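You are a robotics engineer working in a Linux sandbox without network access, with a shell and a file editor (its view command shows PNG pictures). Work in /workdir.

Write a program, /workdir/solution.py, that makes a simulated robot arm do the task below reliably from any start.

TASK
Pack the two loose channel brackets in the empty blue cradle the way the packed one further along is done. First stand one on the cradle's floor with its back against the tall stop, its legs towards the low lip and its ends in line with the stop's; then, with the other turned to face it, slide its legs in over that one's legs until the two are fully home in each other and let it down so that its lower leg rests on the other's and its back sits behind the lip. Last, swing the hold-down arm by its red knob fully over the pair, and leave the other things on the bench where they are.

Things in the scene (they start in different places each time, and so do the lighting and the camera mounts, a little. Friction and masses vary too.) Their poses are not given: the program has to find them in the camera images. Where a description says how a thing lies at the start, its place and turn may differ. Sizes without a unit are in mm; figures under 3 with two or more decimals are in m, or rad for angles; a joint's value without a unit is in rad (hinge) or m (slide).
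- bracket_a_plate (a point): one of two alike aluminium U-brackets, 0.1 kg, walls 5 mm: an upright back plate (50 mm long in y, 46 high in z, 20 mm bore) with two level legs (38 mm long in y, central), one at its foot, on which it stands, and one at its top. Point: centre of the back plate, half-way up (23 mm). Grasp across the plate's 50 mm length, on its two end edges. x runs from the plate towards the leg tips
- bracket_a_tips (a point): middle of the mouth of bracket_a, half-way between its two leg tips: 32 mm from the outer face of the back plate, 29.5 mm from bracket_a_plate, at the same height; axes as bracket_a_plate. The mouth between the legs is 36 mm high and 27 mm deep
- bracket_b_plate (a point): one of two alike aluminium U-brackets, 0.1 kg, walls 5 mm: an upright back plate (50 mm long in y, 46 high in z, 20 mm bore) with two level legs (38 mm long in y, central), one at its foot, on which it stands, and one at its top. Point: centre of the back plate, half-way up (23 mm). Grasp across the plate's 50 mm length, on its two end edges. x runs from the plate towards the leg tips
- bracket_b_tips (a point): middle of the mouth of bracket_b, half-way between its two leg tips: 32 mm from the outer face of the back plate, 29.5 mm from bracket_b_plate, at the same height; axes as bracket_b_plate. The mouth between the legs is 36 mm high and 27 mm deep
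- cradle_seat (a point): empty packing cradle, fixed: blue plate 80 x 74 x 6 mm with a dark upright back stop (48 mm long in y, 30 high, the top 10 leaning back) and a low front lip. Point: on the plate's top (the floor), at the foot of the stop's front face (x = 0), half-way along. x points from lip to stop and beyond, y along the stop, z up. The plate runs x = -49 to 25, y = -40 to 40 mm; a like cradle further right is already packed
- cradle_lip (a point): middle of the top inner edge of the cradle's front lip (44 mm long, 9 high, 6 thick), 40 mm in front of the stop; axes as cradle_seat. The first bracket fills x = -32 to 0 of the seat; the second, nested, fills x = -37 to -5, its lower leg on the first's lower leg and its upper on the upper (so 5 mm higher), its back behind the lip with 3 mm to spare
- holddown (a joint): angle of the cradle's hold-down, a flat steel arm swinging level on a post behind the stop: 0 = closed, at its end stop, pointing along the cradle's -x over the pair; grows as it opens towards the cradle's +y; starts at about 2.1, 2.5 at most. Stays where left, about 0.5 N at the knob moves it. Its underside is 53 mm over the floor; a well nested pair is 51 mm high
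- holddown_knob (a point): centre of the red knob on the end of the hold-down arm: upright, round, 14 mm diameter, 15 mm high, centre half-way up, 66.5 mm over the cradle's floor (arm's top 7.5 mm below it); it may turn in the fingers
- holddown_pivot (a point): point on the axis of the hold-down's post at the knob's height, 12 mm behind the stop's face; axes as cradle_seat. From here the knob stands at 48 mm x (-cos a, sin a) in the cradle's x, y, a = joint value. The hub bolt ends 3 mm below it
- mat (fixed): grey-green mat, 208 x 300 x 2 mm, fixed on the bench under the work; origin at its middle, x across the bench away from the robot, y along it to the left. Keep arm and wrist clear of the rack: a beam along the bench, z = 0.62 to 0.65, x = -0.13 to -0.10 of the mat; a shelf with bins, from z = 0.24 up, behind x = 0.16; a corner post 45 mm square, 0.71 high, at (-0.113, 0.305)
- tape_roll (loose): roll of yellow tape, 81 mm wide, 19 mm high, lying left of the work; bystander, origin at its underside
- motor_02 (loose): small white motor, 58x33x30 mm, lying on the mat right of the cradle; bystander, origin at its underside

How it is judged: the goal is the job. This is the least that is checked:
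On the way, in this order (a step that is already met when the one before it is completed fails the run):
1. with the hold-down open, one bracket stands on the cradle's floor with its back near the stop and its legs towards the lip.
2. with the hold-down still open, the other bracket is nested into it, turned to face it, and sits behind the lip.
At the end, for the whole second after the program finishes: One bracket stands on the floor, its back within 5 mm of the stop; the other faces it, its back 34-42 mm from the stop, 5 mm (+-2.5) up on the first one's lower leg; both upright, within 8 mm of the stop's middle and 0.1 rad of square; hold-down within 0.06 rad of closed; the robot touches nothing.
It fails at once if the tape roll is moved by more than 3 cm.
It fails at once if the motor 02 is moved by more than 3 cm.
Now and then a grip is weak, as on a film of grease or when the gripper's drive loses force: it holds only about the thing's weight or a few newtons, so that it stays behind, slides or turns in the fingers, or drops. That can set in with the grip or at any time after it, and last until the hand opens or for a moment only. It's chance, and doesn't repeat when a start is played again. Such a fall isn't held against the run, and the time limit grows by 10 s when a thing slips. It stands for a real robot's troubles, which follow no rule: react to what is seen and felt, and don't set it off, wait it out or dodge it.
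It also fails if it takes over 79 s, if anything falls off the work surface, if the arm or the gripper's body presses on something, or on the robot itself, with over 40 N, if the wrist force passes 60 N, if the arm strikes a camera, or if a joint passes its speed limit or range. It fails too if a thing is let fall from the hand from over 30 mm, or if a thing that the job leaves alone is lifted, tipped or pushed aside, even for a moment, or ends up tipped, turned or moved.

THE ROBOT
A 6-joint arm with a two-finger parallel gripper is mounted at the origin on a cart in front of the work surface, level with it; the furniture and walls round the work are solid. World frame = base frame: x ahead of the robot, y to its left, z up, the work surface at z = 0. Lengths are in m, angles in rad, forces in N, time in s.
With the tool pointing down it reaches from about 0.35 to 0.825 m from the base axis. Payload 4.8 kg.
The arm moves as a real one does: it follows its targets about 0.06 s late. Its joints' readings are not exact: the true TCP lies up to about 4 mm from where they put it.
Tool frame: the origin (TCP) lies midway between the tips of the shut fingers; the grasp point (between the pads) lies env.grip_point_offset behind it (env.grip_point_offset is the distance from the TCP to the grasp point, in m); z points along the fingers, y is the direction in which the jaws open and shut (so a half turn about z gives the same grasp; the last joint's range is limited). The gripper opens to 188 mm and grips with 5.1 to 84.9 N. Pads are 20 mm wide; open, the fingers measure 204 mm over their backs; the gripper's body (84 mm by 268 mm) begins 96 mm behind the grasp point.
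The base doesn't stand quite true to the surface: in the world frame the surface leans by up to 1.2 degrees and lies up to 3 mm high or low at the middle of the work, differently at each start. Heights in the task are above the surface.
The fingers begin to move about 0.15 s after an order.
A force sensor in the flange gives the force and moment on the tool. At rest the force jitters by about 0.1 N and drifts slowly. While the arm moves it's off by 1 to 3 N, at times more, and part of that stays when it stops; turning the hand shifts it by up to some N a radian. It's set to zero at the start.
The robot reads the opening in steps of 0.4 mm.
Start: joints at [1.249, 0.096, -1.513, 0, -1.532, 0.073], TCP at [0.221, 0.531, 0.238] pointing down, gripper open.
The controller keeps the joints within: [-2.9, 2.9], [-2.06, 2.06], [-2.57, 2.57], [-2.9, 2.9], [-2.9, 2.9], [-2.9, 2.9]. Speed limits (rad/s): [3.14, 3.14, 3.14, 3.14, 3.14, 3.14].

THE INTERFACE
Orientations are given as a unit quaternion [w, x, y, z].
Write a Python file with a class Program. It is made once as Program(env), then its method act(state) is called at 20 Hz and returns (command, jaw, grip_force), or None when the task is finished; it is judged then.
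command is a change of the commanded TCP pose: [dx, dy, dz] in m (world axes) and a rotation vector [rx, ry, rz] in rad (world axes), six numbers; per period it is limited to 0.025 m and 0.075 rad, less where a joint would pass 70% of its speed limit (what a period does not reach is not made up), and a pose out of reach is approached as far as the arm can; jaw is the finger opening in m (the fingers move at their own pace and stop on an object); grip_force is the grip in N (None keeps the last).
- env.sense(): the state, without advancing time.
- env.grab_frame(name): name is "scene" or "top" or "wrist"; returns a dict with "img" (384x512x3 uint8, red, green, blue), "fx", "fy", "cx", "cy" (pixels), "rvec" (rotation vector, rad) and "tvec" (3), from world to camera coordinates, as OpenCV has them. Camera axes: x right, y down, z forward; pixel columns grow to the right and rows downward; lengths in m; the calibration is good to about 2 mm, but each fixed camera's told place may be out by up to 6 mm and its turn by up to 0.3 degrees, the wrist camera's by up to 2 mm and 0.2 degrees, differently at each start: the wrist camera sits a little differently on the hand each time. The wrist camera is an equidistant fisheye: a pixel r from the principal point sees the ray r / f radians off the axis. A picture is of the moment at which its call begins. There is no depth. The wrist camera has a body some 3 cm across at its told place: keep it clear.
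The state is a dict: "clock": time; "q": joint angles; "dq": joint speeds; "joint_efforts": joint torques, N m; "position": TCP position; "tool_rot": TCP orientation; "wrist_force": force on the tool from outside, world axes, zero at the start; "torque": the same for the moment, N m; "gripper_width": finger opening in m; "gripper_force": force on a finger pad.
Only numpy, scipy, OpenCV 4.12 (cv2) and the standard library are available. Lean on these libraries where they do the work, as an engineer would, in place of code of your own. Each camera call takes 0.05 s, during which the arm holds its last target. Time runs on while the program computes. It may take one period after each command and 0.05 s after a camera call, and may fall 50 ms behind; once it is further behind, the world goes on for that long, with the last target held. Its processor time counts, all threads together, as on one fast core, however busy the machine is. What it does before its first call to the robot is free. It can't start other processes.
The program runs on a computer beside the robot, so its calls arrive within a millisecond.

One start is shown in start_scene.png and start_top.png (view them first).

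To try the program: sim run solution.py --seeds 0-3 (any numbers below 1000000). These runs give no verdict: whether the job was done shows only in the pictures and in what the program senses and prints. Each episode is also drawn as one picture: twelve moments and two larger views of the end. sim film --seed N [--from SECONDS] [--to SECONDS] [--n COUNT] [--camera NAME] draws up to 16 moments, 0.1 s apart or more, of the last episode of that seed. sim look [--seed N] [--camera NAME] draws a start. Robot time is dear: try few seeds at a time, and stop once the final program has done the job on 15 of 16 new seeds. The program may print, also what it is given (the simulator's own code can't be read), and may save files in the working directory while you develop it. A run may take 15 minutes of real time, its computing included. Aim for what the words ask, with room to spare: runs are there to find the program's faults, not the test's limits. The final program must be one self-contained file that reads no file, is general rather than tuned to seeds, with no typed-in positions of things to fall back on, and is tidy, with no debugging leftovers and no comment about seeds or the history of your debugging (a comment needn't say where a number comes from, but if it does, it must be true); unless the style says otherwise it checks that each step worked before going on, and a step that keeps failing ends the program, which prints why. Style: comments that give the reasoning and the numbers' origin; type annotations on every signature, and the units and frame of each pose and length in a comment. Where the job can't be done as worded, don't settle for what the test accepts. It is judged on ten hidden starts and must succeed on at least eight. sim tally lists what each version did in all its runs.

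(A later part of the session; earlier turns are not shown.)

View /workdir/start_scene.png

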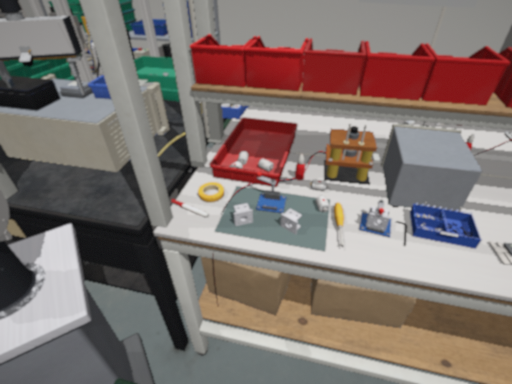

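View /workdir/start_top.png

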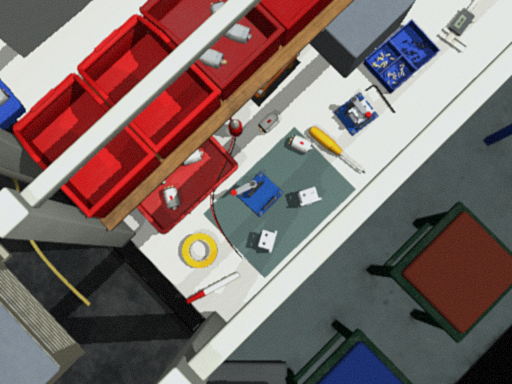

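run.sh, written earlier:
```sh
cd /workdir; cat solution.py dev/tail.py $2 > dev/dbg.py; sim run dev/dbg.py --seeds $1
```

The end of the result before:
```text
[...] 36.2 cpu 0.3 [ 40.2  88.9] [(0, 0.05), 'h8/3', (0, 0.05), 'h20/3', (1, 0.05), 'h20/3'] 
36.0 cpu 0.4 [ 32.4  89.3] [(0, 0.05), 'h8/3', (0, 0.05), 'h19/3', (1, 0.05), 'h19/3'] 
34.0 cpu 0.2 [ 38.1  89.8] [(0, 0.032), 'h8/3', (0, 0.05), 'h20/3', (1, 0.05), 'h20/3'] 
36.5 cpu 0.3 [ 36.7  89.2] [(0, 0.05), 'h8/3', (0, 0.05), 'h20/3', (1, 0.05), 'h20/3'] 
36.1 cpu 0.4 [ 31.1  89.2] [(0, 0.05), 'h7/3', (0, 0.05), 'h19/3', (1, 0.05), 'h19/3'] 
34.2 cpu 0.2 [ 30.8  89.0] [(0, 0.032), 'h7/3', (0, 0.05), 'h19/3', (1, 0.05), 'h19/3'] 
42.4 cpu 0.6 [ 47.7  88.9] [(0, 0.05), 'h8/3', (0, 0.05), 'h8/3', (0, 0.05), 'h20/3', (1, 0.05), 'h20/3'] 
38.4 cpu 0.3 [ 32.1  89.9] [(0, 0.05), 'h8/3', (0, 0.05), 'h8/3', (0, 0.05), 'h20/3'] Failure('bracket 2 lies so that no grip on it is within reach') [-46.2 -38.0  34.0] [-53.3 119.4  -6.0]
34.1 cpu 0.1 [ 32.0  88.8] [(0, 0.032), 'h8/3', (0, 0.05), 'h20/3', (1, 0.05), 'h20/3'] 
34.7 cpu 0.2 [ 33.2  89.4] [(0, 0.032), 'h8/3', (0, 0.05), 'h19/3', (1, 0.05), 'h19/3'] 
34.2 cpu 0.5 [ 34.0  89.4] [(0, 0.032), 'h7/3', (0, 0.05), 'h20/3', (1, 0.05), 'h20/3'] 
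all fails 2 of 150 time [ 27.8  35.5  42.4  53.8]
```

```bash
cd /workdir; PYTHONPATH=dev python3 - <<'E'
from ed import Ed
with Ed() as e:
    e.r("SIDE_LEANS = (0.45, 0.3, 0.6, 0.15)","SIDE_LEANS = (0.45, 0.3, 0.6, 0.15, 0.72, 0.84)")
    e.between("TURNING_PLACE = ","\n\n\ndef leaning","""# Mat frame (x, y), far from the post, where the upright tool is clear at any yaw: for a hand
# that carries a bracket, over the mat's corner; an empty hand may go further out.
TURNING_PLACE, FREE_TURNING_PLACE = (-0.07, -0.115), (-0.11, -0.12)""")
    e.r("def route(self, start: Pose, end: Pose, reserve: float = 0) ->","def route(self, start: Pose, end: Pose, turning_place: Sequence[float],\n              reserve: float = 0) ->")
    e.r("(*TURNING_PLACE, max(","(*turning_place, max(")
    e.r("arrived @ inv(held), reserve)","arrived @ inv(held), TURNING_PLACE, reserve)")
    e.r("self.bench.route(self.arm.goal, end)","self.bench.route(self.arm.goal, end, FREE_TURNING_PLACE)")
    e.between("    White on white shows no edge","\n\ndef turns",'''    White on white shows no edge, and a fit may then jump to the next one it finds.  So fits
    that start beside the guess, or reach far, only count if they are clearly better.
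    """
    near = fit(views, BRACKET, guess, doubt, others, (3, 2))
    if near[0] > 0.85:
        return near
    fits = [fit(views, BRACKET, guess @ pose((0, y, 0)), doubt, others, reaches)
            for y, reaches in ((0, (8, 4, 2)), (-0.003, (3, 2)), (0.003, (3, 2)))]
    far = max(fits, key=lambda f: f[0])
    return far if far[0] > near[0] + 0.06 else near
''')
E
export OPENBLAS_NUM_THREADS=1; python3 dev/g2.py | head -6; python3 dev/dry.py all 250 0 ; rm data/r_*; bash dev/run.sh 0-2; for f in data/r_*.txt; do echo $f; grep -v genexpr $f; done
```

```text
[17] 0 0.76 [ 0.4 -0.1  0.1 -0.0  0.2  1.1]
[17] 1 0.68 [-0.1 -2.3  0.1 -0.0 -3.2 -3.1]
[18] 0 0.75 [ 0.4 -0.2  0.1 -0.0  0.7 -1.1]
[18] 1 0.69 [-0.2 -2.3  0.3  0.0 -0.5 -4.6]
[19, 20] 0 0.75 [ 0.4 -0.3  0.4  0.0  6.0 -2.0]
[19, 20] 1 0.56 [ 0.1  6.3  0.5 -0.0  2.7 -6.0]
all fails 0 of 250 time [ 33.2  35.5  42.1  54.0]
seed 0: ran (48.18 s, 1.18 s of it while the program computed)
  peaks (forces smoothed over 0.04 s; joint_speed as a share of its limit): {'wrist_N': 17.61, 'joint_speed': 0.44}
  printed:
     46.6 Done: the pair is nested and the hold-down closed.
    log ea7df68b
    [ 0.7 -0.5 -0.3 -0.  -4.7  0. ] [0.2 0.3 0.3 0.  2.8 0.4]
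seed 1: ran (48.91 s, 1.46 s of it while the program computed)
  peaks (forces smoothed over 0.04 s; joint_speed as a share of its limit): {'wrist_N': 23.35, 'joint_speed': 0.5}
  printed:
     47.4 Done: the pair is nested and the hold-down closed.
    log c674f29b
    [ 0.8 -0.7  0.1  0.   5.9  0.7] [ 0.7 -0.5  0.4  0.   1.1  1.6]
seed 2: ran (53.77 s, 1.62 s of it while the program computed)
  peaks (forces smoothed over 0.04 s; joint_speed as a share of its limit): {'wrist_N': 20.29, 'joint_speed': 0.55}
  printed:
     52.2 Done: the pair is nested and the hold-down closed.
    log d5ef10fe
    [ 0.7  0.2  0.1 -0.   2.   5.5] [ 0.7 -0.5  0.6 -0.   1.4 -0.6]
seed 0 drawn, picture: /workdir/pics/film_25_0.png
seed 1 drawn, picture: /workdir/pics/film_25_1.png
seed 2 drawn, picture: /workdir/pics/film_25_2.png
3 run
data/r_c674f29b.txt
  8.3 v3 job MAT 0.84 [ 654.3 -133.1    2.3   45.     0.5    0.9] d [-5.  -6.5  2.3 -0.2  0.5  0.9]
  8.3 v3 job CRADLE 0.73 [682.2 -78.7   8.1  42.5   0.6   0.9] d 
  8.3 v3 job BRACKET 0.79 [-53.1 -31.4  23.4  -3.6   0.    0. ] d 
  8.3 v3 job BRACKET 0.75 [-48.8  78.7  23.    2.2   0.    0. ] d 
  8.3 pick 0 [ 13.5   3.4   7.   90.  -17.2 180. ] 0.032
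 11.4 v4 g BRACKET 0.89 [-52.7 -31.6  23.4  -3.4   0.   -0. ] d [ 0.4 -0.2  0.   0.3  0.   0. ]
 11.4 v4 pick BRACKET 0.89 [-52.7 -31.6  23.4  -3.4   0.   -0. ] d [ 0.4 -0.2  0.   0.3  0.   0. ]
 13.2 v5 g BRACKET 0.86 [-53.3 -31.4  23.5  -3.4  -0.1   0. ] d [-0.6  0.1  0.2 -0.1 -0.1  0. ]
 13.2 v5 g BRACKET 0.86 [-53.3 -31.4  23.4  -3.5   0.    0. ] d [-0.7  0.1 -0.  -0.2  0.  -0. ]
 13.2 held [ 0.1  0.3 -0.3 -0.  -0.2 -0.4] 0.031836 29.999552071094513
 13.8 v6 g BRACKET 0.86 [-53.6 -30.8  30.5  -3.5  -0.    0.3] d [ 0.   0.   0.2 -0.  -0.1  0. ]
 13.8 v6 carry BRACKET 0.86 [-53.6 -30.8  30.5  -3.5  -0.    0.3] d [ 0.   0.   0.2 -0.  -0.1  0. ]
 16.5 v7 g BRACKET 0.83 [ -63.6  -29.1   31.8 -125.3   -0.6    0.2] d [ 0.  -0.1  0.4  0.1 -0.1 -0. ]
 16.5 v7 g BRACKET 0.83 [ -63.6  -29.1   31.7 -125.3   -0.6    0.2] d [ 0.  -0.1  0.3  0.1 -0.1 -0. ]
 16.5 v7 g BRACKET 0.61 [ -64.4  -28.5   31.2 -125.2   -0.4    0.2] d [-0.   1.9 -0.1  0.2  0.   0. ]
 16.5 v7 g BRACKET 0.20 [ -59.6  -31.9   31.3 -125.3   -0.5    0.2] d [-0.   1.8 -0.   0.2  0.   0. ]
 16.5 v7 carry BRACKET 0.83 [ -63.6  -29.1   31.8 -125.3   -0.6    0.2] d [ 0.  -0.1  0.4  0.1 -0.1 -0. ]
 17.8 feel [-0.  0. -1.] free 5.0+7.0 went 7.5 True peak 4.9
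 19.0 pick 0 [ -3.6   0.    8.3 180.  -32.1 180. ] 0.05
 21.0 v8 g BRACKET 0.70 [ -62.6  -30.    23.  -125.5    0.     0. ] d [ 1.1  0.3 -0.  -0.2  0.   0. ]
 21.0 v8 g BRACKET 0.72 [ -62.7  -30.    23.  -125.3    0.     0. ] d [ 1.2  0.2 -0.  -0.   0.  -0. ]
 21.0 v8 g BRACKET 0.38 [ -66.   -27.7   23.  -125.3    0.     0. ] d [ 1.1 -0.9 -0.  -0.1  0.  -0. ]
 21.0 v8 g BRACKET 0.70 [ -62.7  -30.    23.  -125.5    0.     0. ] d [ 1.1 -2.8  0.  -0.2  0.   0. ]
 21.0 v8 pick BRACKET 0.70 [ -62.6  -30.    23.  -125.5    0.     0. ] d [ 1.1  0.3 -0.  -0.2  0.   0. ]
 22.9 v9 g BRACKET 0.84 [ -62.6  -30.2   23.  -125.3   -1.    -0. ] d [ 0.2  0.1  0.   0.2 -1.  -0. ]
 22.9 v9 g BRACKET 0.83 [ -62.9  -30.3   23.8 -125.1   -0.6   -0. ] d [ 0.4 -0.   0.8  0.4 -0.6 -0. ]
 22.9 v9 g BRACKET 0.48 [ -65.2  -28.4   22.8 -125.3   -1.1   -0. ] d [ 0.1 -0.1 -0.2  0.2 -1.1 -0. ]
 22.9 v9 g BRACKET 0.59 [ -61.4  -31.1   22.9 -125.4   -1.    -0. ] d [ 0.2 -1.3 -0.1  0.1 -1.  -0. ]
 22.9 v9 g BRACKET 0.79 [ -62.5  -29.9   23.  -125.3    0.     0. ] d [-0.2  0.1 -0.   0.2  0.  -0. ]
 22.9 v9 g BRACKET 0.78 [ -62.5  -30.    23.  -125.2    0.     0. ] d [-0.1  0.1 -0.   0.3  0.  -0. ]
 22.9 v9 g BRACKET 0.43 [ -65.2  -28.1   23.  -125.3    0.     0. ] d [-0.1 -0.2 -0.   0.2  0.  -0. ]
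 22.9 v9 g BRACKET 0.67 [ -61.9  -30.5   23.  -125.5    0.     0. ] d [-0.1 -2.1 -0.   0.   0.   0. ]
 22.9 held [ 0.1  0.1 -0.2  0.3 -0.2  0.1] 0.04927 30.00029593706131
 23.5 v10 g BRACKET 0.85 [ -62.4  -29.3   41.7 -125.2   -0.8   -0.1] d [-0.  -0.  -0.1  0.1 -0.  -0. ]
 23.5 v10 g BRACKET 0.84 [ -62.5  -29.3   41.9 -125.1   -0.6   -0.2] d [ 0.1 -0.1  0.1  0.3  0.2  0. ]
 23.5 v10 g BRACKET 0.51 [ -64.9  -27.5   41.5 -125.1   -0.8   -0.2] d [-0.  -0.1 -0.3  0.2  0.   0. ]
 23.5 v10 g BRACKET 0.53 [ -58.4  -32.1   41.4 -125.2   -0.8   -0.1] d [-0.1  1.9 -0.4  0.2 -0.  -0. ]
 23.5 v10 carry BRACKET 0.85 [ -62.4  -29.3   41.7 -125.2   -0.8   -0.1] d [-0.  -0.  -0.1  0.1 -0.  -0. ]
 25.2 v11 g BRACKET 0.89 [ 54.4  21.4  46.2 177.7  -0.6   0.2] d [ 0.3 -0.1  0.5  0.1  0.1  0. ]
 25.2 v11 carry BRACKET 0.89 [ 54.4  21.4  46.2 177.7  -0.6   0.2] d [ 0.3 -0.1  0.5  0.1  0.1  0. ]
 25.2 v11 pack CRADLE 0.78 [57.5 20.2  6.  -2.4  0.   0. ] d [-0.7  1.3  0.   0.2  0.   0. ]
 26.9 feel [ 0.7  0.7 -0. ] free 1.0+5.5 went 6.8 True peak 4.8
 28.0 feel [-0.  0. -1.] free 3.0+5.0 went 4.5 True peak 8.1
 29.4 v12 inspect CRADLE 0.80 [57.5 20.2  6.  -2.3  0.   0. ] d [0.  0.  0.  0.1 0.  0. ]
 29.4 v12 g BRACKET 0.86 [ 54.9  19.6  29.3 177.7  -0.9   0. ] d [ 0.1  0.7  0.3 -0.  -0.9  0. ]
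 29.4 v12 inspect BRACKET 0.86 [ 54.9  19.6  29.3 177.7  -0.9   0. ] d [ 0.1  0.7  0.3 -0.  -0.9  0. ]
 29.4 MISFIT 0 [-0.1 -0.7  0.3  0.  15.3 -0.1]
 29.4 pick 1 [  6.1  -0.   -0.7   0.  -32.1 180. ] 0.05
 30.5 v13 g BRACKET 0.87 [-49.8  78.6  23.    2.4   0.    0. ] d [-0.9 -0.   0.   0.2  0.  -0. ]
 30.5 v13 pick BRACKET 0.87 [-49.8  78.6  23.    2.4   0.    0. ] d [-0.9 -0.   0.   0.2  0.  -0. ]
 32.5 v14 g BRACKET 0.95 [-49.7  78.3  23.4   2.9   0.1   0. ] d [ 0.  -0.3  0.4  0.5  0.1  0. ]
 32.5 v14 g BRACKET 0.94 [-49.6  78.3  23.    2.9   0.    0. ] d [ 0.2 -0.3  0.   0.5  0.   0. ]
 32.5 held [ 0.2 -0.1  0.4  0.5  0.1  0.2] 0.049649 29.994607865810394
 33.1 v15 g BRACKET 0.94 [-49.8  79.2  42.2   2.9  -0.1   0. ] d [ 0.   0.   0.1  0.  -0.1 -0. ]
 33.1 v15 carry BRACKET 0.94 [-49.8  79.2  42.2   2.9  -0.1   0. ] d [ 0.   0.   0.1  0.  -0.1 -0. ]
 34.1 v16 g BRACKET 0.94 [-24.1  23.5  43.7  -2.2   0.   -0.1] d [-0.  -0.   0.1  0.  -0.  -0. ]
 34.1 v16 carry BRACKET 0.94 [-24.1  23.5  43.7  -2.2   0.   -0.1] d [-0.  -0.   0.1  0.  -0.  -0. ]
 34.1 v16 pack CRADLE 0.75 [57.4 19.4  6.  -2.4  0.   0. ] d [-0.  -0.8  0.  -0.1  0.   0. ]
 36.6 feel [ 0.7  0.7 -0. ] free 44.0+5.5 went 47.9 True peak 4.9
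 37.8 feel [-0.  0. -1.] free 7.0+5.0 went 8.3 True peak 5.7
 39.2 v17 inspect CRADLE 0.81 [57.4 19.9  6.  -2.4  0.   0. ] d [-0.1  0.5  0.   0.   0.   0. ]
 39.2 v17 g BRACKET 0.72 [23.3 21.  34.3 -2.4  0.1  0. ] d [ 0.5 -0.4  0.3  0.1  0.1  0. ]
 39.2 v17 g BRACKET 0.72 [23.3 20.9 34.3 -2.3  0.1  0. ] d [ 0.5 -0.4  0.3  0.1  0.1  0. ]
 39.2 v17 g BRACKET 0.74 [23.3 20.9 34.3 -2.3  0.1  0. ] d [0.5 2.6 0.3 0.1 0.1 0. ]
 39.2 v17 g BRACKET 0.44 [23.6 26.1 33.9 -2.2  0.1  0. ] d [ 0.5  1.7 -0.1  0.3  0.1  0. ]
 39.2 v17 inspect BRACKET 0.72 [23.3 21.  34.3 -2.4  0.1  0. ] d [ 0.5 -0.4  0.3  0.1  0.1  0. ]
 39.2 v17 g BRACKET 0.76 [ 55.6  19.8  29.3 177.4  -0.1   0. ] d [-0.7  0.2  0.3 -0.2 -0.1  0. ]
 39.2 v17 g BRACKET 0.71 [ 55.7  19.3  29.1 177.5  -0.1   0. ] d [-0.8  0.7  0.1 -0.  -0.1  0. ]
 39.2 v17 g BRACKET 0.50 [ 55.9  24.1  29.1 177.6  -0.1  -0. ] d [-0.8 -1.   0.1  0.1 -0.1 -0. ]
 39.2 v17 g BRACKET 0.79 [ 55.6  19.   29.1 177.7  -0.1  -0. ] d [-0.8 -2.   0.1  0.2 -0.1 -0. ]
 39.2 v17 inspect BRACKET 0.76 [ 55.6  19.8  29.3 177.4  -0.1   0. ] d [-0.7  0.2  0.3 -0.2 -0.1  0. ]
 39.2 MISFIT 1 [ 0.5 -0.4  0.3  0.   1.   1. ]
 39.5 v18 close_holddown CRADLE 0.81 [57.3 20.   6.  -2.4  0.   0. ] d [-0.  0.  0.  0.  0.  0.]
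 39.5 v18 close_holddown HOLDDOWN 0.57 [  69.7   19.4    6.  -117.8    0.     0. ] d 
 40.9 v19 swing_knob CRADLE 0.71 [56.9 20.3  6.  -2.6  0.   0. ] d [-0.5  0.4  0.  -0.2  0.   0. ]
 40.9 v19 swing_knob HOLDDOWN 0.62 [  68.9   19.7    6.  -119.1    0.     0. ] d 
 46.1 feel [ 0.7 -0.7 -0. ] free 0.0+7.0 went 1.1 True peak 10.2
 47.4 v20 close_holddown CRADLE 0.81 [56.8 19.6  6.  -2.5  0.   0. ] d [-0.  -0.8  0.   0.2  0.  -0. ]
 47.4 v20 close_holddown HOLDDOWN 0.59 [68.8 18.9  6.  -2.5  0.   0. ] d 
 47.4 v20 inspect CRADLE 0.81 [56.8 19.6  6.  -2.5  0.   0. ] d [ 0. -0.  0. -0.  0. -0.]
 47.4 v20 g BRACKET 0.65 [23.1 20.6 34.4 -2.4  0.1  0. ] d [ 0.7 -0.5  0.4  0.1  0.1  0. ]
 47.4 v20 g BRACKET 0.64 [23.1 20.6 34.4 -2.4  0.   0. ] d [ 0.7 -0.4  0.4  0.1  0.   0. ]
 47.4 v20 g BRACKET 0.65 [23.  20.6 34.4 -2.4  0.   0. ] d [0.7 2.5 0.4 0.1 0.  0. ]
 47.4 v20 g BRACKET 0.36 [23.3 23.6 34.1 -2.5  0.2 -0. ] d [ 0.8 -0.4  0.1 -0.   0.2 -0. ]
 47.4 v20 inspect BRACKET 0.65 [23.1 20.6 34.4 -2.4  0.1  0. ] d [ 0.7 -0.5  0.4  0.1  0.1  0. ]
 47.4 v20 g BRACKET 0.69 [ 55.1  18.9  29.1 177.6  -0.3  -0. ] d [-0.8  0.7  0.1  0.  -0.3 -0. ]
 47.4 v20 g BRACKET 0.69 [ 55.1  18.9  29.1 177.5  -0.3  -0. ] d [-0.8  0.7  0.1  0.  -0.3 -0. ]
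 47.4 v20 g BRACKET 0.37 [ 55.4  23.6  29.1 177.7  -0.   -0. ] d [-0.9 -0.9  0.1  0.2 -0.  -0. ]
 47.4 v20 g BRACKET 0.69 [ 55.   18.9  29.2 177.6  -0.3  -0. ] d [-0.8 -2.3  0.2  0.1 -0.3 -0. ]
 47.4 v20 inspect BRACKET 0.69 [ 55.1  18.9  29.1 177.6  -0.3  -0. ] d [-0.8  0.7  0.1  0.  -0.3 -0. ]
 47.4 ## Done: the pair is nested and the hold-down closed.
data/r_d5ef10fe.txt
  8.3 v3 job MAT 0.82 [ 646.5 -133.8    0.1   43.8   -1.1    0.7] d [-1.5 -7.   0.1 -0.8 -1.1  0.7]
  8.3 v3 job CRADLE 0.65 [668.3 -67.6   7.7  32.2  -0.9   0.9] d 
  8.3 v3 job BRACKET 0.71 [-51.3 -36.6  22.5 -23.9   0.    0. ] d 
  8.3 v3 job BRACKET 0.67 [-53.2 102.1  22.1   9.5   0.    0. ] d 
  8.3 pick 0 [ 13.5   5.    7.6  90.  -25.8 180. ] 0.032
 10.9 v4 g BRACKET 0.85 [-49.1 -35.3  22.5 -24.2   0.    0. ] d [ 1.4  2.1 -0.  -0.3  0.  -0. ]
 10.9 v4 g BRACKET 0.85 [-49.1 -35.3  22.5 -24.2   0.    0. ] d [ 1.4  2.  -0.  -0.4  0.  -0. ]
 10.9 v4 g BRACKET 0.53 [-50.3 -37.8  22.5 -24.1   0.    0. ] d [ 1.4  2.4  0.  -0.2  0.  -0. ]
 10.9 v4 g BRACKET 0.85 [-49.1 -35.3  22.5 -24.2   0.    0. ] d [ 1.4 -1.   0.  -0.4  0.  -0. ]
 10.9 v4 pick BRACKET 0.85 [-49.1 -35.3  22.5 -24.2   0.    0. ] d [ 1.4  2.1 -0.  -0.3  0.  -0. ]
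 12.8 v5 g BRACKET 0.77 [-47.5 -36.2  23.1 -24.5   0.   -0. ] d [ 1.9 -0.1  0.6 -0.3  0.  -0. ]
 12.8 v5 g BRACKET 0.77 [-47.4 -36.2  23.1 -24.6   0.   -0. ] d [ 1.9 -0.1  0.6 -0.4  0.  -0. ]
 12.8 v5 g BRACKET 0.39 [-48.1 -37.4  22.8 -24.6   0.1  -0. ] d [ 1.8  1.5  0.2 -0.4  0.1 -0. ]
 12.8 v5 g BRACKET 0.25 [-45.5 -32.2  22.8 -24.3   0.1  -0. ] d [ 2.   1.3  0.3 -0.1  0.1 -0. ]
 12.8 v5 g BRACKET 0.76 [-47.4 -36.2  22.5 -24.6   0.    0. ] d [ 1.9 -0.1  0.  -0.4  0.   0. ]
 12.8 v5 g BRACKET 0.77 [-47.4 -36.1  22.5 -24.6   0.    0. ] d [ 1.9 -0.1  0.  -0.4  0.  -0. ]
 12.8 v5 g BRACKET 0.52 [-47.9 -37.1  22.5 -24.7   0.    0. ] d [ 1.8  1.9  0.  -0.5  0.   0. ]
 12.8 v5 g BRACKET 0.21 [-45.6 -32.3  22.5 -24.4   0.    0. ] d [ 2.   1.2  0.  -0.2  0.  -0. ]
 12.8 held [ 1.8 -0.6 -0.1 -0.2  0.1 -0.1] 0.031836 29.970629811286926
 13.3 v6 g BRACKET 0.85 [-46.9 -34.3  29.5 -24.5  -0.2   0.3] d [ 0.1  0.   0.5  0.  -0.2 -0. ]
 13.3 v6 carry BRACKET 0.85 [-46.9 -34.3  29.5 -24.5  -0.2   0.3] d [ 0.1  0.   0.5  0.  -0.2 -0. ]
 15.8 v7 g BRACKET 0.87 [ -60.5  -30.2   35.1 -134.7   -0.1   -0.3] d [ 0.  -0.2  0.8 -0.2 -0.3  0. ]
 15.8 v7 carry BRACKET 0.87 [ -60.5  -30.2   35.1 -134.7   -0.1   -0.3] d [ 0.  -0.2  0.8 -0.2 -0.3  0. ]
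 17.2 feel [ 0.  0. -1.] free 5.0+7.0 went 10.4 True peak 5.5
 18.4 pick 0 [ -4.6   0.    8.9 180.  -37.8 180. ] 0.05
 20.4 v8 g BRACKET 0.80 [ -58.2  -31.6   23.  -134.2    0.     0. ] d [-0.7  2.6  0.   0.1  0.   0. ]
 20.4 v8 g BRACKET 0.84 [ -58.   -31.9   23.  -134.2    0.     0. ] d [-0.7  2.9  0.   0.1  0.   0. ]
 20.4 v8 g BRACKET 0.49 [ -62.   -28.    23.  -134.8    0.     0. ] d [-0.7  0.4  0.  -0.5  0.   0. ]
 20.4 v8 g BRACKET 0.84 [ -58.   -31.9   23.  -134.2    0.     0. ] d [-0.7 -0.   0.   0.1  0.  -0. ]
 20.4 v8 pick BRACKET 0.80 [ -58.2  -31.6   23.  -134.2    0.     0. ] d [-0.7  2.6  0.   0.1  0.   0. ]
 22.3 v9 g BRACKET 0.94 [ -58.2  -31.9   23.9 -134.2   -0.1   -0. ] d [ 0.2  0.2  0.9  0.  -0.1 -0. ]
 22.3 v9 g BRACKET 0.93 [ -58.   -31.7   23.  -134.2    0.     0. ] d [-0.1  0.3  0.   0.   0.   0. ]
 22.3 held [ 0.5  1.9 -0.1  0.1 -0.1 -0.1] 0.049649 29.997093379497528
 22.9 v10 g BRACKET 0.93 [ -57.9  -30.9   42.9 -134.1   -0.1   -0. ] d [ 0.1 -0.   0.3  0.1 -0.1 -0. ]
 22.9 v10 carry BRACKET 0.93 [ -57.9  -30.9   42.9 -134.1   -0.1   -0. ] d [ 0.1 -0.   0.3  0.1 -0.1 -0. ]
 24.6 v11 g BRACKET 0.87 [ 55.7  34.   46.4 168.2  -0.3  -0.1] d [ 0.2  0.  -0.5 -0.1 -0.1  0. ]
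 24.6 v11 carry BRACKET 0.87 [ 55.7  34.   46.4 168.2  -0.3  -0.1] d [ 0.2  0.  -0.5 -0.1 -0.1  0. ]
 24.6 v11 pack CRADLE 0.77 [ 60.4  35.1   6.  -11.3   0.    0. ] d [-1.8  2.   0.   0.4  0.   0. ]
 26.3 feel [0.8 0.5 0. ] free 1.0+5.5 went 4.1 True peak 4.4
 27.5 feel [ 0.  0. -1.] free 3.0+5.0 went 5.6 True peak 8.3
 28.9 v12 inspect CRADLE 0.81 [ 60.2  35.2   6.  -11.3   0.    0. ] d [-0.2  0.   0.  -0.1  0.   0. ]
 28.9 v12 g BRACKET 0.79 [ 58.2  35.7  29.  168.9  -0.8  -0. ] d [-0.4 -0.1  0.   0.2 -0.8 -0. ]
 28.9 v12 g BRACKET 0.81 [ 58.2  35.7  29.  168.8  -0.8  -0. ] d [-0.4 -0.1  0.   0.1 -0.8 -0. ]
 28.9 v12 g BRACKET 0.78 [ 58.2  35.7  29.  168.9  -0.8  -0. ] d [-0.4  2.9 -0.   0.2 -0.8 -0. ]
 28.9 v12 g BRACKET 0.79 [ 58.2  35.6  28.9 168.8  -0.9  -0. ] d [-0.4 -3.1 -0.1  0.1 -0.9 -0. ]
 28.9 v12 inspect BRACKET 0.79 [ 58.2  35.7  29.  168.9  -0.8  -0. ] d [-0.4 -0.1  0.   0.2 -0.8 -0. ]
 28.9 MISFIT 0 [ 0.4  0.1  0.   0.  13.4  3. ]
 28.9 pick 1 [  6.1  -0.   -0.7   0.  -32.1 180. ] 0.05
 30.2 v13 g BRACKET 0.85 [-54.4 101.9  22.1   9.1   0.    0. ] d [-1.2  0.1  0.  -0.3  0.   0. ]
 30.2 v13 g BRACKET 0.85 [-54.5 101.9  22.1   9.1   0.    0. ] d [-1.3  0.1  0.  -0.3  0.   0. ]
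 30.2 v13 g BRACKET 0.85 [-54.4 101.9  22.1   9.1   0.    0. ] d [-1.2  3.1  0.  -0.3  0.   0. ]
 30.2 v13 g BRACKET 0.85 [-54.5 101.9  22.1   9.1   0.    0. ] d [-1.2 -2.9  0.  -0.4  0.   0. ]
 30.2 v13 pick BRACKET 0.85 [-54.4 101.9  22.1   9.1   0.    0. ] d [-1.2  0.1  0.  -0.3  0.   0. ]
 32.1 v14 g BRACKET 0.95 [-54.8 102.2  22.7   8.9   0.4  -0. ] d [-0.3  0.3  0.6 -0.2  0.4 -0. ]
 32.1 v14 g BRACKET 0.95 [-54.6 102.2  22.1   9.    0.    0. ] d [-0.1  0.3  0.  -0.2  0.  -0. ]
 32.1 held [-0.3 -1.8  0.2 -0.2 -0.1  0. ] 0.049649 29.999631643295288
 32.8 v15 g BRACKET 0.94 [-55.  103.1  42.8   9.    0.3   0.1] d [-0.1  0.   0.3  0.  -0.2 -0. ]
 32.8 v15 carry BRACKET 0.94 [-55.  103.1  42.8   9.    0.3   0.1] d [-0.1  0.   0.3  0.  -0.2 -0. ]
 34.0 v16 g BRACKET 0.80 [-19.4  51.6  44.8 -11.2   0.5   0.1] d [-0.1 -0.   0.3  0.1 -0.  -0. ]
 34.0 v16 g BRACKET 0.80 [-19.3  51.6  44.8 -11.2   0.5   0.1] d [-0.1 -0.   0.3  0.1 -0.  -0. ]
 34.0 v16 g BRACKET 0.51 [-19.7  49.5  44.7 -11.2   0.6   0.1] d [-0.   0.9  0.2  0.2  0.   0. ]
 34.0 v16 g BRACKET 0.47 [-18.5  55.6  44.7 -11.2   0.5   0.1] d [-0.   1.1  0.2  0.1  0.   0. ]
 34.0 v16 carry BRACKET 0.80 [-19.4  51.6  44.8 -11.2   0.5   0.1] d [-0.1 -0.   0.3  0.1 -0.  -0. ]
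 34.0 v16 pack CRADLE 0.79 [ 60.3  34.1   6.  -11.3   0.    0. ] d [ 0.3 -1.  -0.   0.1  0.  -0. ]
 36.7 feel [0.8 0.5 0. ] free 44.0+5.5 went 47.9 True peak 6.7
 38.0 feel [ 0.  0. -1.] free 7.0+5.0 went 9.2 True peak 8.9
 39.4 v17 inspect CRADLE 0.83 [ 60.3  34.7   6.  -11.3   0.    0. ] d [-0.1  0.6  0.  -0.1  0.   0. ]
 39.4 v17 g BRACKET 0.74 [ 27.   40.9  34.7 -11.3  -0.   -0. ] d [ 0.6 -0.4  0.7  0.1 -0.  -0. ]
 39.4 v17 g BRACKET 0.75 [ 26.9  40.9  34.7 -11.3  -0.1  -0. ] d [ 0.6 -0.5  0.7  0.  -0.1 -0. ]
 39.4 v17 g BRACKET 0.75 [ 26.9  40.8  34.8 -11.2  -0.   -0. ] d [ 0.6  2.5  0.8  0.1 -0.  -0. ]
 39.4 v17 g BRACKET 0.45 [ 28.1  46.1  34.4 -11.3  -0.    0. ] d [ 0.7  1.9  0.4 -0.  -0.   0. ]
 39.4 v17 inspect BRACKET 0.74 [ 27.   40.9  34.7 -11.3  -0.   -0. ] d [ 0.6 -0.4  0.7  0.1 -0.  -0. ]
 39.4 v17 g BRACKET 0.73 [ 58.6  35.2  29.  169.   -0.1  -0. ] d [-0.8 -0.1  0.   0.3 -0.1 -0. ]
 39.4 v17 g BRACKET 0.73 [ 58.7  35.1  29.  169.   -0.1  -0. ] d [-0.8 -0.1  0.   0.3 -0.1 -0. ]
 39.4 v17 g BRACKET 0.51 [ 59.4  39.3  29.1 169.   -0.1  -0. ] d [-0.7 -1.4  0.1  0.3 -0.1 -0. ]
 39.4 v17 g BRACKET 0.70 [ 58.4  34.   29.1 169.3  -0.1  -0. ] d [-0.8 -2.   0.1  0.7 -0.1 -0. ]
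 39.4 v17 inspect BRACKET 0.73 [ 58.6  35.2  29.  169.   -0.1  -0. ] d [-0.8 -0.1  0.   0.3 -0.1 -0. ]
 39.4 MISFIT 1 [ 0.6 -0.4  0.7  0.  -0.5  1.1]
 39.8 v18 close_holddown CRADLE 0.82 [ 60.3  34.7   6.  -11.3   0.    0. ] d [-0.  0.  0.  0.  0.  0.]
 39.8 v18 close_holddown HOLDDOWN 0.51 [  72.    32.3    6.  -133.9    0.     0. ] d 
 41.1 v19 swing_knob CRADLE 0.74 [ 61.   34.9   6.  -10.6   0.    0. ] d [0.7 0.3 0.  0.7 0.  0. ]
 41.1 v19 swing_knob HOLDDOWN 0.61 [  72.7   32.2    6.  -131.     0.     0. ] d 
 46.5 feel [ 0.5 -0.8 -0. ] free 0.0+7.0 went 4.8 True peak 7.5
 47.6 v20 close_holddown CRADLE 0.65 [ 60.5  34.4   6.  -11.4   0.    0. ] d [-0.4 -0.6  0.  -0.8  0.   0. ]
 47.6 v20 close_holddown HOLDDOWN 0.45 [ 72.3  32.    6.  -14.4   0.    0. ] d 
 48.7 v21 swing_knob CRADLE 0.75 [ 60.4  34.4   6.  -11.2   0.    0. ] d [-0.1  0.1 -0.   0.2  0.  -0. ]
 48.7 v21 swing_knob HOLDDOWN 0.54 [ 72.3  32.    6.  -15.2   0.    0. ] d 
 51.0 feel [ 0.5 -0.8 -0. ] free 0.0+7.0 went 3.3 True peak 11.5
 52.2 v22 close_holddown CRADLE 0.78 [ 60.5  34.5   6.  -11.3   0.    0. ] d [ 0.   0.1  0.  -0.1  0.   0. ]
 52.2 v22 close_holddown HOLDDOWN 0.55 [ 72.4  32.    6.  -12.3   0.    0. ] d 
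 52.2 v22 inspect CRADLE 0.78 [ 60.5  34.5   6.  -11.3   0.    0. ] d [ 0. -0.  0. -0.  0.  0.]
 52.2 v22 g BRACKET 0.66 [ 27.3  40.6  34.6 -11.4   0.1  -0. ] d [ 0.7 -0.5  0.6 -0.   0.1 -0. ]
 52.2 v22 g BRACKET 0.67 [ 27.3  40.6  34.6 -11.4   0.1  -0. ] d [ 0.7 -0.5  0.6 -0.   0.1 -0. ]
 52.2 v22 g BRACKET 0.66 [ 27.3  40.6  34.7 -11.3   0.1   0. ] d [0.7 2.5 0.7 0.  0.1 0. ]
 52.2 v22 g BRACKET 0.37 [ 28.3  45.5  34.2 -11.3   0.1  -0. ] d [ 0.8  1.5  0.2 -0.   0.1 -0. ]
 52.2 v22 inspect BRACKET 0.66 [ 27.3  40.6  34.6 -11.4   0.1  -0. ] d [ 0.7 -0.5  0.6 -0.   0.1 -0. ]
 52.2 v22 g BRACKET 0.57 [ 58.8  35.   29.1 169.   -0.1  -0. ] d [-0.7 -0.2  0.1  0.3 -0.1 -0. ]
 52.2 v22 g BRACKET 0.57 [ 58.8  35.   29.1 169.   -0.1  -0. ] d [-0.7 -0.2  0.1  0.4 -0.1 -0. ]
 52.2 v22 g BRACKET 0.57 [ 58.7  35.1  29.  169.1  -0.1  -0. ] d [-0.7  2.7  0.   0.5 -0.1 -0. ]
 52.2 v22 g BRACKET 0.49 [ 58.5  34.   29.  169.2  -0.1  -0. ] d [-0.7 -2.1  0.   0.6 -0.1 -0. ]
 52.2 v22 inspect BRACKET 0.57 [ 58.8  35.   29.1 169.   -0.1  -0. ] d [-0.7 -0.2  0.1  0.3 -0.1 -0. ]
 52.2 ## Done: the pair is nested and the hold-down closed.
data/r_ea7df68b.txt
  8.2 v3 job MAT 0.83 [ 651.3 -128.5    4.7   43.9   -0.7    1.1] d [-6.  -3.9  4.7 -0.2 -0.7  1.1]
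  8.2 v3 job CRADLE 0.67 [668.9 -54.2  12.3  49.5  -0.8   1. ] d 
  8.2 v3 job BRACKET 0.84 [-43.8 -59.9  22.6 -34.1   0.    0. ] d 
  8.2 v3 job BRACKET 0.77 [-48.9 110.7  22.1 -22.4   0.    0. ] d 
  8.2 pick 0 [ 13.5   5.    7.6  90.  -25.8 180. ] 0.032
 10.6 v4 g BRACKET 0.88 [-47.9 110.9  22.1 -22.4   0.    0. ] d [ 0.9  0.5 -0.   0.1  0.   0. ]
 10.6 v4 pick BRACKET 0.88 [-47.9 110.9  22.1 -22.4   0.    0. ] d [ 0.9  0.5 -0.   0.1  0.   0. ]
 12.4 v5 g BRACKET 0.91 [-45.9 110.1  22.6 -22.2  -0.1  -0. ] d [ 2.1  0.   0.6  0.1 -0.1 -0. ]
 12.4 v5 g BRACKET 0.88 [-45.9 110.1  22.1 -22.2   0.    0. ] d [ 2.1  0.1 -0.   0.2  0.   0. ]
 12.4 held [ 2.1 -0.4 -0.3  0.3 -0.1 -0.3] 0.031836 29.994069635868073
 13.0 v6 g BRACKET 0.92 [-45.7 111.5  30.1 -22.1  -0.1   0.3] d [ 0.1 -0.1  0.2  0.1 -0.2 -0. ]
 13.0 v6 carry BRACKET 0.92 [-45.7 111.5  30.1 -22.1  -0.1   0.3] d [ 0.1 -0.1  0.2  0.1 -0.2 -0. ]
 15.2 v7 g BRACKET 0.89 [ -38.7   72.2   34.  -117.4   -0.2    0.1] d [ 0.  -0.2  0.2 -0.  -0.1  0. ]
 15.2 v7 carry BRACKET 0.89 [ -38.7   72.2   34.  -117.4   -0.2    0.1] d [ 0.  -0.2  0.2 -0.  -0.1  0. ]
 16.5 feel [-0.  0. -1.] free 5.0+7.0 went 10.1 True peak 5.0
 17.7 pick 0 [ -3.6   0.    8.3 180.  -32.1 180. ] 0.05
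 19.7 v8 g BRACKET 0.88 [ -36.1   71.6   23.  -117.2    0.     0. ] d [-0.9  2.7  0.  -0.1  0.   0. ]
 19.7 v8 pick BRACKET 0.88 [ -36.1   71.6   23.  -117.2    0.     0. ] d [-0.9  2.7  0.  -0.1  0.   0. ]
 21.6 v9 g BRACKET 0.87 [ -36.2   71.3   22.8 -117.2   -0.7    0. ] d [ 0.4  0.1 -0.2 -0.  -0.7  0. ]
 21.6 v9 g BRACKET 0.85 [ -36.1   71.5   23.  -117.1    0.     0. ] d [ 0.1  0.1  0.   0.   0.  -0. ]
 21.6 v9 g BRACKET 0.85 [ -36.1   71.5   23.  -117.1    0.     0. ] d [0.1 0.1 0.  0.  0.  0. ]
 21.6 v9 g BRACKET 0.48 [ -40.    73.5   23.  -117.2    0.     0. ] d [ 0.1 -1.4  0.  -0.1  0.  -0. ]
 21.6 v9 g BRACKET 0.48 [ -32.9   69.8   23.  -117.3    0.     0. ] d [ 0.1  0.7  0.  -0.2  0.   0. ]
 21.6 held [ 0.5  1.9 -0.   0.  -0.2  0. ] 0.04927 29.999667406082153
 22.2 v10 g BRACKET 0.76 [ -36.3   71.8   41.2 -117.1    0.3   -0.1] d [ 0.8 -0.2 -0.5  0.1  0.8  0. ]
 22.2 v10 g BRACKET 0.76 [ -36.2   71.9   41.4 -117.1    0.5   -0.1] d [ 0.7 -0.1 -0.3 -0.   1.1 -0. ]
 22.2 v10 g BRACKET 0.45 [ -40.4   73.6   41.9 -117.1   -0.1   -0.1] d [ 1.1 -1.6  0.3  0.   0.4  0. ]
 22.2 v10 g BRACKET 0.45 [ -34.8   70.6   41.9 -116.9   -0.3   -0.1] d [ 1.2 -1.3  0.2  0.2  0.3  0. ]
 22.2 v10 carry BRACKET 0.76 [ -36.3   71.8   41.2 -117.1    0.3   -0.1] d [ 0.8 -0.2 -0.5  0.1  0.8  0. ]
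 23.8 v11 g BRACKET 0.87 [  56.6   40.8   44.2 -174.6    0.2    0.1] d [ 1.2 -0.2 -0.6 -0.1  0.9 -0. ]
 23.8 v11 carry BRACKET 0.87 [  56.6   40.8   44.2 -174.6    0.2    0.1] d [ 1.2 -0.2 -0.6 -0.1  0.9 -0. ]
 23.8 v11 pack CRADLE 0.85 [63.6 42.5  6.   5.6  0.   0. ] d [-0.6  1.   0.  -0.1  0.   0. ]
 25.4 feel [0.7 0.8 0. ] free 1.0+5.5 went 6.4 False peak 1.6
 26.7 feel [-0.  0. -1.] free 3.0+5.0 went 8.1 False peak 4.8
 28.1 v12 inspect CRADLE 0.84 [63.4 42.5  6.   5.7  0.   0. ] d [-0.2  0.   0.   0.2  0.  -0. ]
 28.1 v12 g BRACKET 0.83 [  59.2   41.5   29.2 -174.3    0.1    0. ] d [1.8 0.6 0.2 0.  0.1 0. ]
 28.1 v12 g BRACKET 0.83 [  58.9   41.5   29.3 -174.2   -0.5   -0. ] d [ 2.1  0.5  0.3  0.1 -0.5 -0. ]
 28.1 v12 g BRACKET 0.43 [  58.6   47.6   28.7 -174.5    0.1   -0. ] d [ 1.7 -2.5 -0.3 -0.2  0.1 -0. ]
 28.1 v12 g BRACKET 0.84 [  59.1   41.5   29.1 -174.2    0.1    0. ] d [ 1.8 -2.4  0.1  0.   0.1  0. ]
 28.1 v12 inspect BRACKET 0.83 [  59.2   41.5   29.2 -174.3    0.1    0. ] d [1.8 0.6 0.2 0.  0.1 0. ]
 28.1 MISFIT 0 [-1.8 -0.6  0.2 -0.  -2.   0.1]
 28.1 pick 1 [  6.1  -0.   -0.7   0.  -32.1 180. ] 0.05
 29.6 v13 g BRACKET 0.94 [-44.  -58.8  22.6 -34.1   0.    0. ] d [-0.8  0.8  0.   0.1  0.   0. ]
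 29.6 v13 pick BRACKET 0.94 [-44.  -58.8  22.6 -34.1   0.    0. ] d [-0.8  0.8  0.   0.1  0.   0. ]
 31.5 v14 g BRACKET 0.96 [-44.  -58.6  23.7 -34.2  -0.5   0. ] d [-0.1  0.2  1.1 -0.1 -0.5  0. ]
 31.5 v14 g BRACKET 0.95 [-43.9 -58.8  22.6 -34.    0.    0. ] d [ 0.1  0.1  0.   0.   0.  -0. ]
 31.5 held [-0.  -1.9  0.3 -0.  -0.   0.3] 0.049649 29.99779522418976
 32.2 v15 g BRACKET 0.96 [-44.6 -57.4  43.  -34.2  -0.1  -0.1] d [-0.3  0.   0.6 -0.1  0.2 -0. ]
 32.2 v15 carry BRACKET 0.96 [-44.6 -57.4  43.  -34.2  -0.1  -0.1] d [-0.3  0.   0.6 -0.1  0.2 -0. ]
 33.6 v16 g BRACKET 0.91 [-17.8  31.7  45.9   5.4  -0.3  -0.5] d [-0.3  0.1  0.8 -0.1  0.3 -0. ]
 33.6 v16 carry BRACKET 0.91 [-17.8  31.7  45.9   5.4  -0.3  -0.5] d [-0.3  0.1  0.8 -0.1  0.3 -0. ]
 33.6 v16 pack CRADLE 0.66 [63.6 41.8  6.   5.9  0.   0. ] d [ 0.1 -0.7  0.   0.2  0.  -0. ]
 36.4 feel [0.6 0.8 0. ] free 44.0+5.5 went 46.2 True peak 6.1
 37.7 feel [-0.  0. -1.] free 7.0+5.0 went 9.9 True peak 5.7
 39.2 v17 inspect CRADLE 0.78 [63.3 42.3  6.   5.9  0.   0. ] d [-0.3  0.5  0.  -0.1  0.  -0. ]
 39.2 v17 g BRACKET 0.71 [29.3 39.1 34.4  5.9  0.   0. ] d [0.3 0.3 0.4 0.  0.  0. ]
 39.2 v17 g BRACKET 0.71 [29.3 39.1 34.4  5.8  0.  -0. ] d [ 0.4  0.3  0.4 -0.   0.  -0. ]
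 39.2 v17 g BRACKET 0.39 [29.8 35.2 34.   5.9 -0.  -0. ] d [ 0.5 -0.6 -0.   0.1 -0.  -0. ]
 39.2 v17 g BRACKET 0.70 [29.3 39.1 34.3  5.8  0.  -0. ] d [ 0.4 -2.7  0.3 -0.   0.  -0. ]
 39.2 v17 inspect BRACKET 0.71 [29.3 39.1 34.4  5.9  0.   0. ] d [0.3 0.3 0.4 0.  0.  0. ]
 39.2 v17 g BRACKET 0.79 [  61.7   41.4   29.1 -174.2   -0.1    0. ] d [-0.8  0.7  0.1 -0.  -0.1  0. ]
 39.2 v17 g BRACKET 0.79 [  61.7   41.4   29.1 -174.1   -0.1    0. ] d [-0.8  0.7  0.1 -0.  -0.1  0. ]
 39.2 v17 g BRACKET 0.52 [  61.3   46.4   29.  -173.9   -0.1   -0. ] d [-0.9 -1.3 -0.   0.2 -0.1 -0. ]
 39.2 v17 g BRACKET 0.77 [  61.7   41.4   29.  -174.2   -0.1    0. ] d [-0.9 -2.3  0.  -0.  -0.1  0. ]
 39.2 v17 inspect BRACKET 0.79 [  61.7   41.4   29.1 -174.2   -0.1    0. ] d [-0.8  0.7  0.1 -0.  -0.1  0. ]
 39.2 MISFIT 1 [ 0.3  0.3  0.4 -0.   0.6  0.5]
 39.5 v18 close_holddown CRADLE 0.79 [63.2 42.3  6.   5.8  0.   0. ] d [-0.1 -0.   0.  -0.1  0.  -0. ]
 39.5 v18 close_holddown HOLDDOWN 0.54 [  75.3   43.4    6.  -112.4    0.     0. ] d 
 40.7 v19 swing_knob CRADLE 0.62 [62.8 42.2  6.   6.1  0.   0. ] d [-0.4 -0.   0.   0.3  0.  -0. ]
 40.7 v19 swing_knob HOLDDOWN 0.52 [  74.9   43.2    6.  -111.9    0.     0. ] d 
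 45.4 feel [ 0.8 -0.6 -0. ] free 0.0+7.0 went 6.5 True peak 7.4
 46.6 v20 close_holddown CRADLE 0.67 [63.5 42.1  6.   5.8  0.   0. ] d [ 0.6 -0.1  0.  -0.3  0.  -0. ]
 46.6 v20 close_holddown HOLDDOWN 0.52 [75.3 43.3  6.   5.3  0.   0. ] d 
 46.6 v20 inspect CRADLE 0.67 [63.4 42.1  6.   5.8  0.   0. ] d [-0.  0.  0.  0.  0. -0.]
 46.6 v20 g BRACKET 0.67 [29.3 38.9 34.3  5.8  0.2  0. ] d [0.2 0.3 0.3 0.  0.2 0. ]
 46.6 v20 g BRACKET 0.66 [29.3 38.9 34.4  5.9  0.1  0. ] d [0.2 0.3 0.4 0.  0.1 0. ]
 46.6 v20 g BRACKET 0.38 [29.9 33.6 34.1  5.7  0.2 -0. ] d [ 0.2 -2.   0.1 -0.1  0.2 -0. ]
 46.6 v20 g BRACKET 0.67 [29.3 39.  34.3  5.8  0.2 -0. ] d [ 0.2 -2.6  0.3 -0.   0.2 -0. ]
 46.6 v20 inspect BRACKET 0.67 [29.3 38.9 34.3  5.8  0.2  0. ] d [0.2 0.3 0.3 0.  0.2 0. ]
 46.6 v20 g BRACKET 0.72 [  61.8   41.4   28.7 -174.2    0.3    0. ] d [-0.7  0.5 -0.3  0.   0.3  0. ]
 46.6 v20 g BRACKET 0.73 [  61.7   41.4   28.8 -174.2    0.2    0. ] d [-0.7  0.5 -0.2  0.   0.2  0. ]
 46.6 v20 g BRACKET 0.42 [  61.1   46.7   28.8 -173.9   -0.    -0. ] d [-0.6 -1.8 -0.2  0.3 -0.  -0. ]
 46.6 v20 g BRACKET 0.71 [  61.7   41.4   28.8 -174.2    0.3   -0. ] d [-0.7 -2.5 -0.2 -0.1  0.3 -0. ]
 46.6 v20 inspect BRACKET 0.72 [  61.8   41.4   28.7 -174.2    0.3    0. ] d [-0.7  0.5 -0.3  0.   0.3  0. ]
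 46.6 ## Done: the pair is nested and the hold-down closed.
```

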